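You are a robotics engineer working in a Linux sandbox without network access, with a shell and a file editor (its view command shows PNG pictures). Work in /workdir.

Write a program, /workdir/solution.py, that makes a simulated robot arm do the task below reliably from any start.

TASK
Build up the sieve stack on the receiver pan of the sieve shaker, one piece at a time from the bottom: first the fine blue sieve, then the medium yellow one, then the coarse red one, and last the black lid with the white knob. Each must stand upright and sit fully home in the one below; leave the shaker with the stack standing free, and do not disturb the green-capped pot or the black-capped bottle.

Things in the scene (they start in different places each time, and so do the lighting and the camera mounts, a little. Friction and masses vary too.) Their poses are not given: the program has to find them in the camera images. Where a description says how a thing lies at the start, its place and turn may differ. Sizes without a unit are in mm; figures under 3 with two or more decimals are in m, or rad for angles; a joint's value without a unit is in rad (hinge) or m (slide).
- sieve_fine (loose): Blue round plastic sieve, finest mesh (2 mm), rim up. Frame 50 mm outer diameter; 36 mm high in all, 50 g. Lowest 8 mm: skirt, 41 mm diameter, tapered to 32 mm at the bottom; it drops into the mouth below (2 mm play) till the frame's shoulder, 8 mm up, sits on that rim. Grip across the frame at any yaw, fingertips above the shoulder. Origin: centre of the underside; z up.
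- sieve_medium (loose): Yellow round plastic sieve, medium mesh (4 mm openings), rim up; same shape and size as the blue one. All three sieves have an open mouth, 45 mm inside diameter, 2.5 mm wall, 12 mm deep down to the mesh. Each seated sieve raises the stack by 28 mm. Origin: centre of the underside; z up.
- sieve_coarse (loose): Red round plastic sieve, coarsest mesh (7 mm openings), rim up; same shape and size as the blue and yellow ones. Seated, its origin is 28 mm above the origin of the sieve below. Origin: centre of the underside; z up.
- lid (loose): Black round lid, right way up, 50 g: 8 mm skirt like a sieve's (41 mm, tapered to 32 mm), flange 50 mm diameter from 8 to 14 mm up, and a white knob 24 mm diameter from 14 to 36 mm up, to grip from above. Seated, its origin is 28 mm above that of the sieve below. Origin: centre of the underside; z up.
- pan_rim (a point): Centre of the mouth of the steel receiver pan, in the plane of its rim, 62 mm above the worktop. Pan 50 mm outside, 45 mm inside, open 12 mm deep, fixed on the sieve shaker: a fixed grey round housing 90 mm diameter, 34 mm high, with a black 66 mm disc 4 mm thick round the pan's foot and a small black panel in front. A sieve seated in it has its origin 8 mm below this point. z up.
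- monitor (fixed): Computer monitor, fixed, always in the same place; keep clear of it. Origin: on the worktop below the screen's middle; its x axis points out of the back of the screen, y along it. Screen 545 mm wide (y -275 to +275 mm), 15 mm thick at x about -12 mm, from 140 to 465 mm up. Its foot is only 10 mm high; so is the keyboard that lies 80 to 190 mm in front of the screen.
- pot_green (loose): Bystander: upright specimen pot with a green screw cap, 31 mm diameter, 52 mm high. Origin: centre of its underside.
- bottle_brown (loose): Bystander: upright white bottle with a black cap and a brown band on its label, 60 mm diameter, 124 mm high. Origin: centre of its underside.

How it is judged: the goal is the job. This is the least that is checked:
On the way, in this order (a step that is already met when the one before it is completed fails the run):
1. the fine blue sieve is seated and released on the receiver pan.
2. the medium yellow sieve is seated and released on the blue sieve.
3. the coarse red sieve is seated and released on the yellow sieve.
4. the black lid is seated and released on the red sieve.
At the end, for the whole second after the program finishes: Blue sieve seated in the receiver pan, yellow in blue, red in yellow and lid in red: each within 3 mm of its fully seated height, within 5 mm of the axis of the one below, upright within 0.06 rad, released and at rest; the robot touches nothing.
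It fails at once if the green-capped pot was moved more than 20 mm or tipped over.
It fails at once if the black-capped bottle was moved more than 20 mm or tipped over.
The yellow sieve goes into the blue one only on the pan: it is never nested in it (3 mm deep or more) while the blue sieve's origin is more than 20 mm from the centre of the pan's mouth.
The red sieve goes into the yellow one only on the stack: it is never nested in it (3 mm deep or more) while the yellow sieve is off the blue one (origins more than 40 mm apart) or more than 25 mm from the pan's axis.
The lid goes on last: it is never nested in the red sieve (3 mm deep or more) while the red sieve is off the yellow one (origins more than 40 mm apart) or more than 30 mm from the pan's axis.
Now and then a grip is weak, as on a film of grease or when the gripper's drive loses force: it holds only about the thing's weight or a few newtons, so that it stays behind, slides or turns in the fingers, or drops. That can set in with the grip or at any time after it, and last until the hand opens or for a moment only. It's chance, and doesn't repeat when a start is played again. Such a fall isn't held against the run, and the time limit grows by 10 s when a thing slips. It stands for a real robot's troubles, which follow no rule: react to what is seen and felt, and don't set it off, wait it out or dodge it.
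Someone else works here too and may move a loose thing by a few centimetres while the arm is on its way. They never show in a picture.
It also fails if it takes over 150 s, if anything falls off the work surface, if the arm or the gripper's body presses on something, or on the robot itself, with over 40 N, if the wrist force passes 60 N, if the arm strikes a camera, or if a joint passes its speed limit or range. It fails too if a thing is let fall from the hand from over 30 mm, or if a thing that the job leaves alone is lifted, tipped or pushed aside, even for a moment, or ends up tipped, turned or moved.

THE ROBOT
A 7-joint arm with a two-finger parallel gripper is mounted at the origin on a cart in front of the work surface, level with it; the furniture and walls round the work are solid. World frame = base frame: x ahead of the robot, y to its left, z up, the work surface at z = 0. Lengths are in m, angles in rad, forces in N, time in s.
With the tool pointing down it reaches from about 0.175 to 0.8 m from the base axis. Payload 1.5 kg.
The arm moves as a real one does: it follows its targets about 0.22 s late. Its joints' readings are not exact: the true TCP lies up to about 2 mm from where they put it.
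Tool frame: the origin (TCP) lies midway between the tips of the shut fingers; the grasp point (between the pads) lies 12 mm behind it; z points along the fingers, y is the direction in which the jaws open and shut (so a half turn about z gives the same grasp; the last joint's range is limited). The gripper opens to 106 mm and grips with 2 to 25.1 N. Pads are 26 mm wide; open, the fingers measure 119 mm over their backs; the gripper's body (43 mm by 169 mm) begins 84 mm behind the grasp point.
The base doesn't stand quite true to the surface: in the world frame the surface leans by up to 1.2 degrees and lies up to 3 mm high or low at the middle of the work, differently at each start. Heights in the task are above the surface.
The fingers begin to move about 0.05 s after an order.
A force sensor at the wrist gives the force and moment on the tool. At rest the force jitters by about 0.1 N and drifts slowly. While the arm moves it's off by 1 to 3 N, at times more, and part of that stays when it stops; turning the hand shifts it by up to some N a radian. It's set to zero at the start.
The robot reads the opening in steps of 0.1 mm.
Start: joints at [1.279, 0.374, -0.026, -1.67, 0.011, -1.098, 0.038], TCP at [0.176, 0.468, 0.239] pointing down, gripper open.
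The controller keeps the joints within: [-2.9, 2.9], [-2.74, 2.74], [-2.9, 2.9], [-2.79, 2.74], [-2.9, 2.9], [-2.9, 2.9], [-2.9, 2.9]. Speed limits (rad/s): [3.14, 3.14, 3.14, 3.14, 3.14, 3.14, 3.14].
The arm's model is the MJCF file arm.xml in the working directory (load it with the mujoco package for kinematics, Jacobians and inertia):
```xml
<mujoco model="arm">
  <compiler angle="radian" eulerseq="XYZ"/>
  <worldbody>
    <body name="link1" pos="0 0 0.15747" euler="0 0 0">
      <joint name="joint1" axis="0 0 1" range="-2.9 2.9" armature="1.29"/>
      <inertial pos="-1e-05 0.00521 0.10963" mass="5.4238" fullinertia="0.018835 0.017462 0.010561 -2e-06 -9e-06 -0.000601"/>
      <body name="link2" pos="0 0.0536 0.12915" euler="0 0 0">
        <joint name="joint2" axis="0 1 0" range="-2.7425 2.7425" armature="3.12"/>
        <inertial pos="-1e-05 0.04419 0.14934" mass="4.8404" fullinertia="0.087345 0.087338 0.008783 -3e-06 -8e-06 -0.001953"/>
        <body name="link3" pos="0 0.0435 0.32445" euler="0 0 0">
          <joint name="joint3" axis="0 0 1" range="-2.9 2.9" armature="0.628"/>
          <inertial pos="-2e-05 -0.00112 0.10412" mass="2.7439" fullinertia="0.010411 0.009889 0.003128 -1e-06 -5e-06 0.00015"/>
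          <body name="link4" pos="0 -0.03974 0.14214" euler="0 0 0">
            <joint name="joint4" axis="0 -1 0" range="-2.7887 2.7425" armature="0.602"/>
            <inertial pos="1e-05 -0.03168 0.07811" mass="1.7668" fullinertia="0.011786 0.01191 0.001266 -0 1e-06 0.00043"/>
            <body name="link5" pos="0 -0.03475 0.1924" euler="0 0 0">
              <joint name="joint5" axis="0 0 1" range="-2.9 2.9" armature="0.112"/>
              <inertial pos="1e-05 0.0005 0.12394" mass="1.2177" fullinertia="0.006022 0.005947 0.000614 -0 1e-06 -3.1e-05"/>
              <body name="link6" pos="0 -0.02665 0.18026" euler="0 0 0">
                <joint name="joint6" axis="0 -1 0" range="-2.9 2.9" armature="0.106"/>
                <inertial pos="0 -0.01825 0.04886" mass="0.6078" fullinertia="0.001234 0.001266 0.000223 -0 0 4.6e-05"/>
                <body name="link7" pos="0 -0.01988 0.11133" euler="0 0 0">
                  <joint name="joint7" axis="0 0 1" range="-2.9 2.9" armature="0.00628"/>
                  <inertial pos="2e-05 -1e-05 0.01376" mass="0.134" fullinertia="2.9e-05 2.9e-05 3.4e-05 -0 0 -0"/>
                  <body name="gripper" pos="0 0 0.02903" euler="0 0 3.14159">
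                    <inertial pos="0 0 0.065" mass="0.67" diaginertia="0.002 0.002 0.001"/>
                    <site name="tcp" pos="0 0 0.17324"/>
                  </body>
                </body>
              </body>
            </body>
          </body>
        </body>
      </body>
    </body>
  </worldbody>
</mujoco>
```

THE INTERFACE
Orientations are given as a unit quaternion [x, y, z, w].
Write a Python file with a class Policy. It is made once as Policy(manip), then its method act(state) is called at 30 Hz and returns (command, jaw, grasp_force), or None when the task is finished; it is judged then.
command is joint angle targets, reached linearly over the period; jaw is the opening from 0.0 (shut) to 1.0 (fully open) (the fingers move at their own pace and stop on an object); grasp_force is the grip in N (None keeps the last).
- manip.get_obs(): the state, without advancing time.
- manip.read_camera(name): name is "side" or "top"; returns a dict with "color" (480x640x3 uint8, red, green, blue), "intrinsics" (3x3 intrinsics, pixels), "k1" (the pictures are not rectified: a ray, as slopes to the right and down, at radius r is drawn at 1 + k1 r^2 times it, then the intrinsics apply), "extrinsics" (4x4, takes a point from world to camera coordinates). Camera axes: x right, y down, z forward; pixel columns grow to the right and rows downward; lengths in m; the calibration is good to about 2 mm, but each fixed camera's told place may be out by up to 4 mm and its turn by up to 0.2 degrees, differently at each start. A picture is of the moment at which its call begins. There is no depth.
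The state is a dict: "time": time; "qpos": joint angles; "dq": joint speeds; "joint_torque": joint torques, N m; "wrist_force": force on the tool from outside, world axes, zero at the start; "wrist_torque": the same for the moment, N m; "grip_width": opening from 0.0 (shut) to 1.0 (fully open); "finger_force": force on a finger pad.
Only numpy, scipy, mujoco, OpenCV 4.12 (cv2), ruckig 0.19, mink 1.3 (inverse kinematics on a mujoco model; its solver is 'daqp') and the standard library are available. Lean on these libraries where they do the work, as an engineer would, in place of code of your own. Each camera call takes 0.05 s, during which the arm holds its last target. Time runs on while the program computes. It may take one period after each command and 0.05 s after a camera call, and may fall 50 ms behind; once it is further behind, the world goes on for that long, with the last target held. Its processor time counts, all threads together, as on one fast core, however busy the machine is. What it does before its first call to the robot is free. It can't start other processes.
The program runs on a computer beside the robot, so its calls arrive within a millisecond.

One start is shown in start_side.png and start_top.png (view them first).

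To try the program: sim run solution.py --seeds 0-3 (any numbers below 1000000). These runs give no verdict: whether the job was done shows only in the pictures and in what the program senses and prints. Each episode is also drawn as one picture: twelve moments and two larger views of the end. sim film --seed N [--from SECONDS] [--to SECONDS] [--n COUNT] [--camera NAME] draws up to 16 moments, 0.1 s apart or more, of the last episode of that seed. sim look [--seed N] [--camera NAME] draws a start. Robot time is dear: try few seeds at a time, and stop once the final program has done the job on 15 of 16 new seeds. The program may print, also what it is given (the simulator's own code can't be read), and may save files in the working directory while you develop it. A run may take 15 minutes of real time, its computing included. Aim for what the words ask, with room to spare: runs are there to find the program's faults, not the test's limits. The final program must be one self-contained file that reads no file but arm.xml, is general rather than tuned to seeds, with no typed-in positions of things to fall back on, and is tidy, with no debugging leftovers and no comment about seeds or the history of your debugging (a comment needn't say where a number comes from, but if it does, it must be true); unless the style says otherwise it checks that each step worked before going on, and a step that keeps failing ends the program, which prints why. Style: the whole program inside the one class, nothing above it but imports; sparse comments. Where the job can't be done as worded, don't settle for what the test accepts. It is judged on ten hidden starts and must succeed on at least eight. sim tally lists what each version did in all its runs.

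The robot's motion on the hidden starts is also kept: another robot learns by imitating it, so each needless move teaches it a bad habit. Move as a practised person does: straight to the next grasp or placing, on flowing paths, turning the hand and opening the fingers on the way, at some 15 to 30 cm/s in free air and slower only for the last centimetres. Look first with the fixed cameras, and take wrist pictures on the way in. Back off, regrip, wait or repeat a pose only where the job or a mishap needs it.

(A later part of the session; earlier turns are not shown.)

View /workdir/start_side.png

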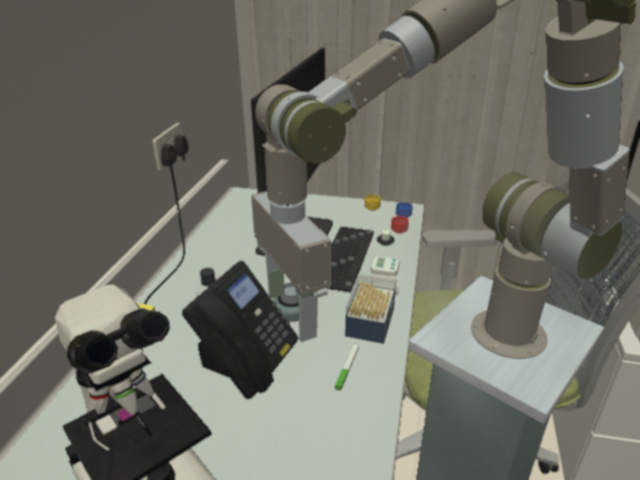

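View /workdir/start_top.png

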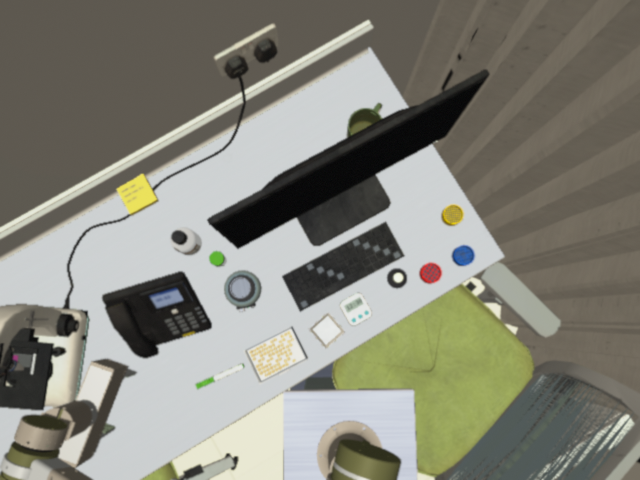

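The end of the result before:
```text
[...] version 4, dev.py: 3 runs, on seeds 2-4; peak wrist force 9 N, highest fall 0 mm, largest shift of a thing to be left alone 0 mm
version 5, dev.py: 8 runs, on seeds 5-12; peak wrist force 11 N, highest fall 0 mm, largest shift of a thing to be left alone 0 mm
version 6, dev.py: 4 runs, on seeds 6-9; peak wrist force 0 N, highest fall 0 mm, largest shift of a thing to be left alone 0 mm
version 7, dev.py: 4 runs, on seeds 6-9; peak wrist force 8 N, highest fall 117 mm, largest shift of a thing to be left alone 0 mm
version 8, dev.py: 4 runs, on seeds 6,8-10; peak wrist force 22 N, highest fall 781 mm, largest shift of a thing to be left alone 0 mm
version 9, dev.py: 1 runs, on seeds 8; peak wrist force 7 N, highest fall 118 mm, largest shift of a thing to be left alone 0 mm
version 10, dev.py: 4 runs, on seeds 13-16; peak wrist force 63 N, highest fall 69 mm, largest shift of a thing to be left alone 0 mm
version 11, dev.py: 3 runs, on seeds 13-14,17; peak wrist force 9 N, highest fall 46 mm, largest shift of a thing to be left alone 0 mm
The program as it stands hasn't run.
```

```bash
cd /workdir && sed -n 1000,1100p solution.py; python t10.py
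```

```text
            pan, disc = self.plan_grey(shot, .062), self.plan_grey(shot, .036)
            score = (np.clip(ring(pan, 0, .019) - ring(disc, .026, .032), 0, .25)
                     * ring(disc < .85, .026, .042) ** 2 * ring(disc > .88, .053, .06))
        elif name == "bottle":
            cap, bare = self.plan_grey(shot, .124) < .5, self.plan_grey(shot, 0) > .85
            score = ring(cap, 0, .012) * ring(~cap, .02, .028) * (.5 + ring(bare, .05, .07))
        else:
            radius, height = self.BYSTANDERS.get(name, (.025, .025))
            tint = self.tint(self.plan_view(shot, height), name)
            score = ring(tint, 0, radius) - ring(tint, radius + .006, radius + .014)
        return score

    def novelty(self, shot):
        """Map of where something now lies that the first picture did not show."""
        now, then = self.plan_grey(shot, .025), self.plan_grey(self.first, .025)
        robot = self.cover(shot, shot["gripper"] + shot["links"]) | self.cover(
            self.first, self.first["gripper"] + self.first["links"])
        robot = self.plan_view(dict(shot, color=cv2.dilate(robot, np.ones((25, 25), np.uint8))), .025)
        new = (np.abs(now - then) > .25) & ((now < .6) | (then < .6) & (self.room == 0)) & (robot == 0)
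        new &= np.linalg.norm(self.grid - self.place_of("shaker")[:2], axis=-1) > .06
        return self.ring_mean(new, 0, .018)

    def peaks(self, score):
        found = []
        for _ in range(3):
            row, column = np.unravel_index(score.argmax(), score.shape)
            found.append(self.grid[row, column])
            cv2.circle(score, (int(column), int(row)), 8, -1, -1)
        return found

    def map_clutter(self, shot):
        """Distances to where the bare worktop ends, and to unknown things, which may be tall."""
        view = self.plan_view(shot, .02).astype(float)
        worktop = np.median(view[np.abs(view.mean(-1) / self.white - 1) < .05], 0)
        covered = np.abs(view / worktop - 1).max(-1) > .12
        for name in self.ORDER:
            covered &= np.linalg.norm(self.grid - self.place_of(name)[:2], axis=-1) > .036
        covered = cv2.morphologyEx(covered.astype(np.uint8), cv2.MORPH_OPEN, np.ones((1, 2), np.uint8))
        _, patches, sizes, _ = cv2.connectedComponentsWithStats(covered)
        normal, middle = self.screen
        in_front = np.linalg.norm(self.grid - (middle - .135 * normal), axis=-1) < .09
        keyboard = np.bincount(patches[in_front], covered[in_front]).argmax()
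        surroundings = 1 + sizes[1:, cv2.CC_STAT_AREA].argmax()
        unknown = ~np.isin(patches, (0, keyboard, surroundings)) & (sizes[patches, cv2.CC_STAT_AREA] > 3)
        for x, y, radius, _ in self.obstacles(None):
            unknown &= np.linalg.norm(self.grid - (x, y), axis=-1) > radius + .015
        self.room, self.clutter = (cv2.distanceTransform((mask == 0).astype(np.uint8), cv2.DIST_L2, 5) * self.CELL
                                   for mask in (covered, unknown))

    def find_screen(self, shot):
        """Normal and middle of the monitor's screen, from its lower edge: the straight edge that has
        light worktop on the robot's side and half a metre of black beyond."""
        grey = self.plan_grey(shot, .14)
        edge = np.zeros(grey.shape, bool)
        edge[1:-2] = (grey[:-3] > .85) & (grey[3:] < .5) & (grey[1:-2] >= .65) & (grey[2:-1] < .65)
        cells = np.argwhere(edge)
        lines = cv2.HoughLines(edge.astype(np.uint8), 1.5, np.pi / 360, 40)
        along = np.arange(-450, 450)
        window = np.ones(int(.52 / self.CELL))
        best, darkest = None, .4
        for distance, angle in [] if lines is None else lines[:200, 0]:
            normal = np.array([np.sin(angle), np.cos(angle)])
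            for _ in range(2):
                support = cells[np.abs(cells @ normal - distance) < 1.7].astype(np.float32)
                vx, vy, *through = cv2.fitLine(support, cv2.DIST_HUBER, 0, .01, .01).ravel()
                normal = np.array([vy, -vx], float) * np.copysign(1, vy)
                distance = normal @ through
            beyond = (distance + np.array([3, 9, 15]))[:, None, None] * normal + along[:, None] * [vx, vy]
            shade = cv2.remap(grey, beyond[..., ::-1].astype(np.float32), None, cv2.INTER_NEAREST, borderValue=1)
            shade = np.convolve(shade.mean(0), window, "valid") / len(window) - 1e-3 * min(len(support), 100)
            if shade.min() < darkest:
                middle = distance * normal + along[shade.argmin() + len(window) // 2] * np.array([vx, vy])
                best, darkest = (normal, self.grid[0, 0] + self.CELL * middle), shade.min()
        if best is None:
            raise self.Stop("cannot find the monitor in the top picture")
        return best
0.08286 39.9 red    [array([0.71, 0.59, 0.42, 0.52, 0.47]), array([0.33, 0.36, 0.42, 0.4 , 0.37])] (array([-0.4,  0.1]), 0.59)
0.08286 41.6 red    [array([0.71, 0.59, 0.42, 0.51, 0.46]), array([0.32, 0.36, 0.42, 0.41, 0.36])] (array([-0.3,  0.2]), 0.62)
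0.08286 42.1 red    [array([0.7 , 0.59, 0.43, 0.51, 0.47]), array([0.32, 0.37, 0.43, 0.4 , 0.37])] (array([-0.3,  0.3]), 0.62)
0.08286 43.2 red    [array([0.7 , 0.59, 0.43, 0.51, 0.47]), array([0.32, 0.36, 0.43, 0.41, 0.37])] (array([-0.3,  0.4]), 0.6)
0.08286 45.8 red    [array([0.7 , 0.59, 0.43, 0.51, 0.46]), array([0.32, 0.36, 0.43, 0.4 , 0.37])] (array([-0.3,  0.5]), 0.6)
0.08286 47.9 lid    [array([0.35, 0.25, 0.2 , 0.23, 0.13]), array([0.13, 0.12, 0.2 , 0.23, 0.29])] (array([-2.4, -1.3]), 0.27)
0.08286 49.0 lid    [array([0.36, 0.28, 0.21, 0.23, 0.13]), array([0.32, 0.18, 0.21, 0.25, 0.29])] (array([-2.4, -1.3]), 0.29)
0.08286 59.8 lid    [array([0.32, 0.37, 0.29, 0.24, 0.3 ]), array([0.17, 0.22, 0.29, 0.36, 0.34])] (array([-1.4, -0.1]), 0.37)
0.08184 27.3 blue   [array([0.53, 0.72, 0.79, 0.58, 0.52]), array([0.49, 0.64, 0.79, 0.67, 0.51])] (array([-0.3,  0.3]), 0.98)
0.08184 28.4 blue   [array([0.54, 0.73, 0.8 , 0.58, 0.52]), array([0.49, 0.64, 0.8 , 0.68, 0.52])] (array([-0.3,  0.3]), 0.98)
0.08184 32.2 yellow [array([0.38, 0.5 , 0.64, 0.65, 0.56]), array([0.54, 0.69, 0.64, 0.5 , 0.42])] (array([-0.3, -0.1]), 0.94)
0.08184 34.9 yellow [array([0.39, 0.5 , 0.64, 0.65, 0.56]), array([0.53, 0.69, 0.64, 0.5 , 0.42])] (array([-0.3, -0.1]), 0.92)
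0.08184 36.5 yellow [array([0.39, 0.5 , 0.63, 0.65, 0.56]), array([0.54, 0.69, 0.63, 0.5 , 0.42])] (array([-0.3, -0.1]), 0.92)
0.08184 39.8 yellow [array([0.39, 0.5 , 0.64, 0.65, 0.56]), array([0.53, 0.69, 0.64, 0.5 , 0.42])] (array([-0.3, -0.1]), 0.94)
0.08184 41.3 red    [array([0.63, 0.65, 0.74, 0.79, 0.79]), array([0.49, 0.71, 0.74, 0.57, 0.39])] (array([-1. ,  1.3]), 0.96)
0.08184 43.7 red    [array([0.41, 0.47, 0.59, 0.77, 0.75]), array([0.44, 0.59, 0.59, 0.51, 0.38])] (array([-1. ,  0.9]), 0.81)
0.08184 47.6 red    [array([0.41, 0.46, 0.58, 0.77, 0.75]), array([0.42, 0.58, 0.58, 0.49, 0.37])] (array([-1. ,  0.9]), 0.81)
0.08184 49.9 lid    [array([0.29, 0.44, 0.38, 0.36, 0.37]), array([0.38, 0.43, 0.38, 0.32, 0.27])] (array([-0.7,  1.8]), 0.6)
normal
0.07290 9.6 blue   [array([0.58, 0.72, 0.9 , 0.7 , 0.62]), array([0.59, 0.73, 0.9 , 0.77, 0.6 ])] (array([-0.4, -0.2]), 1.0)
0.07290 11.8 blue   [array([0.53, 0.73, 0.87, 0.67, 0.58]), array([0.54, 0.73, 0.87, 0.66, 0.48])] (array([-0.3, -0.2]), 1.0)
0.07290 12.9 blue   [array([0.53, 0.73, 0.88, 0.68, 0.59]), array([0.55, 0.74, 0.88, 0.66, 0.48])] (array([-0.3, -0.2]), 1.0)
0.07290 17.2 yellow [array([0.67, 0.73, 0.77, 0.72, 0.69]), array([0.4 , 0.51, 0.77, 0.62, 0.42])] (array([-0.1,  0.1]), 0.95)
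0.07290 19.2 yellow [array([0.48, 0.62, 0.81, 0.57, 0.48]), array([0.42, 0.6 , 0.81, 0.69, 0.48])] (array([-0.1,  0.2]), 0.9)
0.07290 20.2 yellow [array([0.47, 0.62, 0.81, 0.57, 0.48]), array([0.42, 0.6 , 0.81, 0.68, 0.47])] (array([-0.1,  0.2]), 0.9)
0.07290 24.3 red    [array([0.5 , 0.61, 0.85, 0.74, 0.61]), array([0.49, 0.64, 0.85, 0.74, 0.6 ])] (array([-0.5,  0.2]), 0.94)
0.07290 26.6 red    [array([0.51, 0.66, 0.76, 0.65, 0.53]), array([0.52, 0.63, 0.76, 0.59, 0.43])] (array([-0.5,  0.2]), 0.97)
0.07290 27.7 red    [array([0.51, 0.66, 0.76, 0.66, 0.54]), array([0.52, 0.63, 0.76, 0.6 , 0.44])] (array([-0.5,  0.2]), 0.97)
0.07290 32.6 lid    [array([0.44, 0.37, 0.45, 0.31, 0.33]), array([0.33, 0.38, 0.45, 0.32, 0.25])] (array([-0.4,  0.9]), 0.62)
0.06341 7.6 blue   [array([0.59, 0.72, 0.88, 0.82, 0.73]), array([0.59, 0.75, 0.88, 0.9 , 0.67])] (array([-0.1, -0.1]), 1.0)
0.06341 8.7 blue   [array([0.47, 0.68, 0.69, 0.46, 0.38]), array([0.6 , 0.67, 0.69, 0.62, 0.49])] (array([-0.3, -0. ]), 0.98)
0.06341 9.6 blue   [array([0.47, 0.69, 0.69, 0.45, 0.38]), array([0.6 , 0.66, 0.69, 0.61, 0.49])] (array([-0.3, -0. ]), 0.98)
0.06341 12.8 yellow [array([0.74, 0.79, 0.75, 0.73, 0.69]), array([0.59, 0.72, 0.75, 0.67, 0.55])] (array([-0.1,  0. ]), 1.0)
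0.06341 15.1 yellow [array([0.43, 0.64, 0.7 , 0.44, 0.38]), array([0.56, 0.67, 0.7 , 0.66, 0.55])] (array([-0.2, -0. ]), 1.0)
0.06341 16.1 yellow [array([0.44, 0.64, 0.71, 0.45, 0.37]), array([0.56, 0.68, 0.71, 0.66, 0.54])] (array([-0.2, -0. ]), 1.0)
0.06341 20.7 red    [array([0.75, 0.67, 0.74, 0.7 , 0.7 ]), array([0.65, 0.77, 0.74, 0.6 , 0.52])] (array([-0. ,  0.4]), 1.0)
0.06341 22.0 red    [array([0.48, 0.66, 0.77, 0.5 , 0.41]), array([0.58, 0.73, 0.77, 0.67, 0.54])] (array([0., 0.]), 1.0)
0.06341 23.0 red    [array([0.47, 0.65, 0.76, 0.49, 0.4 ]), array([0.58, 0.73, 0.76, 0.67, 0.54])] (array([0., 0.]), 1.0)
0.06341 26.9 lid    [array([0.51, 0.52, 0.49, 0.36, 0.  ]), array([0.39, 0.46, 0.49, 0.38, 0.29])] (array([-0.3,  0.4]), 0.84)
0.04597 9.2 blue   [array([0.83, 0.86, 0.82, 0.83, 0.82]), array([0.52, 0.66, 0.82, 0.64, 0.5 ])] (array([-0.5, -0.2]), 1.0)
0.04597 11.2 blue   [array([0.55, 0.75, 0.83, 0.65, 0.59]), array([0.55, 0.71, 0.83, 0.65, 0.48])] (array([-0.6, -0.1]), 1.0)
0.04597 12.3 blue   [array([0.56, 0.76, 0.82, 0.65, 0.59]), array([0.55, 0.71, 0.82, 0.64, 0.47])] (array([-0.5, -0.1]), 1.0)
0.04597 16.3 yellow [array([0.78, 0.83, 0.83, 0.79, 0.8 ]), array([0.43, 0.64, 0.83, 0.59, 0.42])] (array([-0.2,  0.4]), 0.97)
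0.04597 18.8 yellow [array([0.54, 0.7 , 0.78, 0.61, 0.52]), array([0.48, 0.63, 0.78, 0.64, 0.52])] (array([-0.2,  0.1]), 0.98)
0.04597 19.8 yellow [array([0.54, 0.7 , 0.78, 0.6 , 0.52]), array([0.48, 0.65, 0.78, 0.63, 0.52])] (array([-0.2,  0.1]), 0.98)
0.04597 24.3 red    [array([0.67, 0.74, 0.76, 0.72, 0.7 ]), array([0.36, 0.51, 0.76, 0.61, 0.4 ])] (array([-0.5, -0. ]), 0.9)
0.04597 26.4 red    [array([0.5 , 0.6 , 0.8 , 0.61, 0.51]), array([0.41, 0.63, 0.8 , 0.62, 0.41])] (array([-0.5, -0.1]), 0.96)
0.04597 27.5 red    [array([0.5 , 0.6 , 0.81, 0.61, 0.51]), array([0.45, 0.63, 0.81, 0.62, 0.41])] (array([-0.5, -0.1]), 0.94)
0.04597 32.2 lid    [array([0.33, 0.28, 0.29, 0.21, 0.13]), array([0.2 , 0.21, 0.29, 0.27, 0.28])] (array([-0.9,  0.9]), 0.37)
0.04597 33.4 lid    [array([0.33, 0.29, 0.23, 0.19, 0.26]), array([0.21, 0.2 , 0.23, 0.3 , 0.28])] (array([-1. ,  0.6]), 0.34)
0.04597 35.2 lid    [array([0.32, 0.29, 0.25, 0.22, 0.26]), array([0.24, 0.22, 0.25, 0.3 , 0.29])] (array([-0.9,  0.6]), 0.39)
0.07428 7.7 blue   [array([0.75, 0.82, 0.83, 0.82, 0.76]), array([0.48, 0.65, 0.83, 0.79, 0.56])] (array([-0.2,  0.8]), 1.0)
0.07428 8.9 blue   [array([0.52, 0.75, 0.81, 0.58, 0.55]), array([0.53, 0.7 , 0.81, 0.71, 0.53])] (array([-0.3,  0.8]), 1.0)
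0.07428 9.9 blue   [array([0.51, 0.74, 0.79, 0.56, 0.54]), array([0.53, 0.69, 0.79, 0.71, 0.53])] (array([-0.3,  0.8]), 1.0)
0.07428 13.5 yellow [array([0.73, 0.76, 0.73, 0.67, 0.63]), array([0.59, 0.76, 0.73, 0.6 , 0.52])] (array([0. , 0.2]), 1.0)
0.07428 15.7 yellow [array([0.55, 0.71, 0.82, 0.7 , 0.55]), array([0.64, 0.75, 0.82, 0.73, 0.62])] (array([-0.5,  0.4]), 1.0)
0.07428 16.8 yellow [array([-1, -1, -1, -1, -1]), array([-1.  , -1.  , -1.  ,  0.62,  0.48])] None
0.07428 21.2 red    [array([0.75, 0.85, 0.85, 0.86, 0.81]), array([0.54, 0.68, 0.85, 0.78, 0.64])] (array([0.1, 0.8]), 1.0)
0.07428 22.7 red    [array([0.47, 0.66, 0.88, 0.64, 0.53]), array([0.59, 0.78, 0.88, 0.73, 0.54])] (array([0.1, 0.7]), 1.0)
0.07428 23.7 red    [array([0.49, 0.67, 0.88, 0.63, 0.53]), array([0.58, 0.77, 0.88, 0.74, 0.55])] (array([0.1, 0.7]), 1.0)
0.07428 27.4 lid    [array([0, 0, 0, 0, 0]), array([0, 0, 0, 0, 0])] (array([-0.1,  0.4]), 0.0)
0.07372 9.3 blue   [array([0.73, 0.85, 0.81, 0.73, 0.69]), array([0.6 , 0.78, 0.81, 0.63, 0.53])] (array([-0.4,  0.2]), 1.0)
0.07372 11.2 blue   [array([0.54, 0.75, 0.81, 0.6 , 0.53]), array([0.56, 0.75, 0.81, 0.63, 0.51])] (array([-0.2,  0.2]), 1.0)
0.07372 12.3 blue   [array([0.54, 0.75, 0.81, 0.61, 0.53]), array([0.57, 0.76, 0.81, 0.64, 0.51])] (array([-0.3,  0.2]), 1.0)
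0.07372 16.2 yellow [array([0.74, 0.79, 0.8 , 0.77, 0.74]), array([0.39, 0.52, 0.8 , 0.67, 0.52])] (array([-0. ,  0.3]), 0.97)
0.07372 18.6 yellow [array([0.51, 0.73, 0.78, 0.56, 0.49]), array([0.4 , 0.57, 0.78, 0.68, 0.51])] (array([-0. ,  0.3]), 0.99)
0.07372 19.6 yellow [array([0.51, 0.73, 0.78, 0.57, 0.5 ]), array([0.42, 0.57, 0.78, 0.68, 0.51])] (array([-0.1,  0.3]), 0.99)
0.07372 24.1 red    [array([0.71, 0.75, 0.77, 0.78, 0.75]), array([0.45, 0.63, 0.77, 0.57, 0.49])] (array([-0.7,  0.4]), 0.95)
0.07372 26.5 red    [array([0.5 , 0.59, 0.82, 0.65, 0.54]), array([0.5 , 0.72, 0.82, 0.63, 0.45])] (array([-0.7,  0.4]), 0.97)
0.07372 27.6 red    [array([0.49, 0.6 , 0.81, 0.65, 0.54]), array([0.5 , 0.72, 0.81, 0.63, 0.45])] (array([-0.7,  0.4]), 0.97)
0.07372 32.0 lid    [array([0.48, 0.56, 0.57, 0.46, 0.45]), array([0.  , 0.43, 0.57, 0.56, 0.4 ])] (array([-1.3,  0. ]), 0.79)
0.07853 7.7 blue   [array([0.34, 0.48, 0.8 , 0.62, 0.46]), array([0.56, 0.71, 0.8 , 0.81, 0.65])] (array([0. , 0.1]), 0.96)
0.07853 8.8 blue   [array([0.43, 0.63, 0.73, 0.5 , 0.43]), array([0.47, 0.6 , 0.73, 0.73, 0.55])] (array([-0.2,  0.2]), 1.0)
0.07853 9.9 blue   [array([0.43, 0.63, 0.73, 0.51, 0.43]), array([0.47, 0.6 , 0.73, 0.73, 0.55])] (array([-0.2,  0.2]), 1.0)
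0.07853 13.4 yellow [array([0.69, 0.75, 0.82, 0.77, 0.75]), array([0.68, 0.89, 0.82, 0.62, 0.47])] (array([ 0.2, -0.2]), 1.0)
0.07853 14.6 yellow [array([0.53, 0.75, 0.69, 0.48, 0.4 ]), array([0.53, 0.65, 0.69, 0.59, 0.45])] (array([-0.1, -0. ]), 0.98)
0.07853 15.6 yellow [array([0.51, 0.74, 0.69, 0.47, 0.4 ]), array([0.54, 0.66, 0.69, 0.58, 0.44])] (array([-0.1, -0. ]), 0.98)
0.07853 22.4 red    [array([0.76, 0.83, 0.76, 0.83, 0.82]), array([0.52, 0.72, 0.76, 0.71, 0.52])] (array([-0.2,  0.2]), 1.0)
0.07853 24.0 red    [array([0.5 , 0.76, 0.73, 0.51, 0.42]), array([0.52, 0.69, 0.73, 0.63, 0.46])] (array([-0.3, -0.1]), 1.0)
0.07853 24.6 red    [array([0.49, 0.75, 0.73, 0.51, 0.42]), array([0.52, 0.68, 0.73, 0.62, 0.46])] (array([-0.3, -0.1]), 1.0)
0.07853 30.5 lid    [array([0.4 , 0.59, 0.5 , 0.45, 0.34]), array([0.36, 0.48, 0.5 , 0.44, 0.35])] (array([-0. ,  0.1]), 0.79)
```

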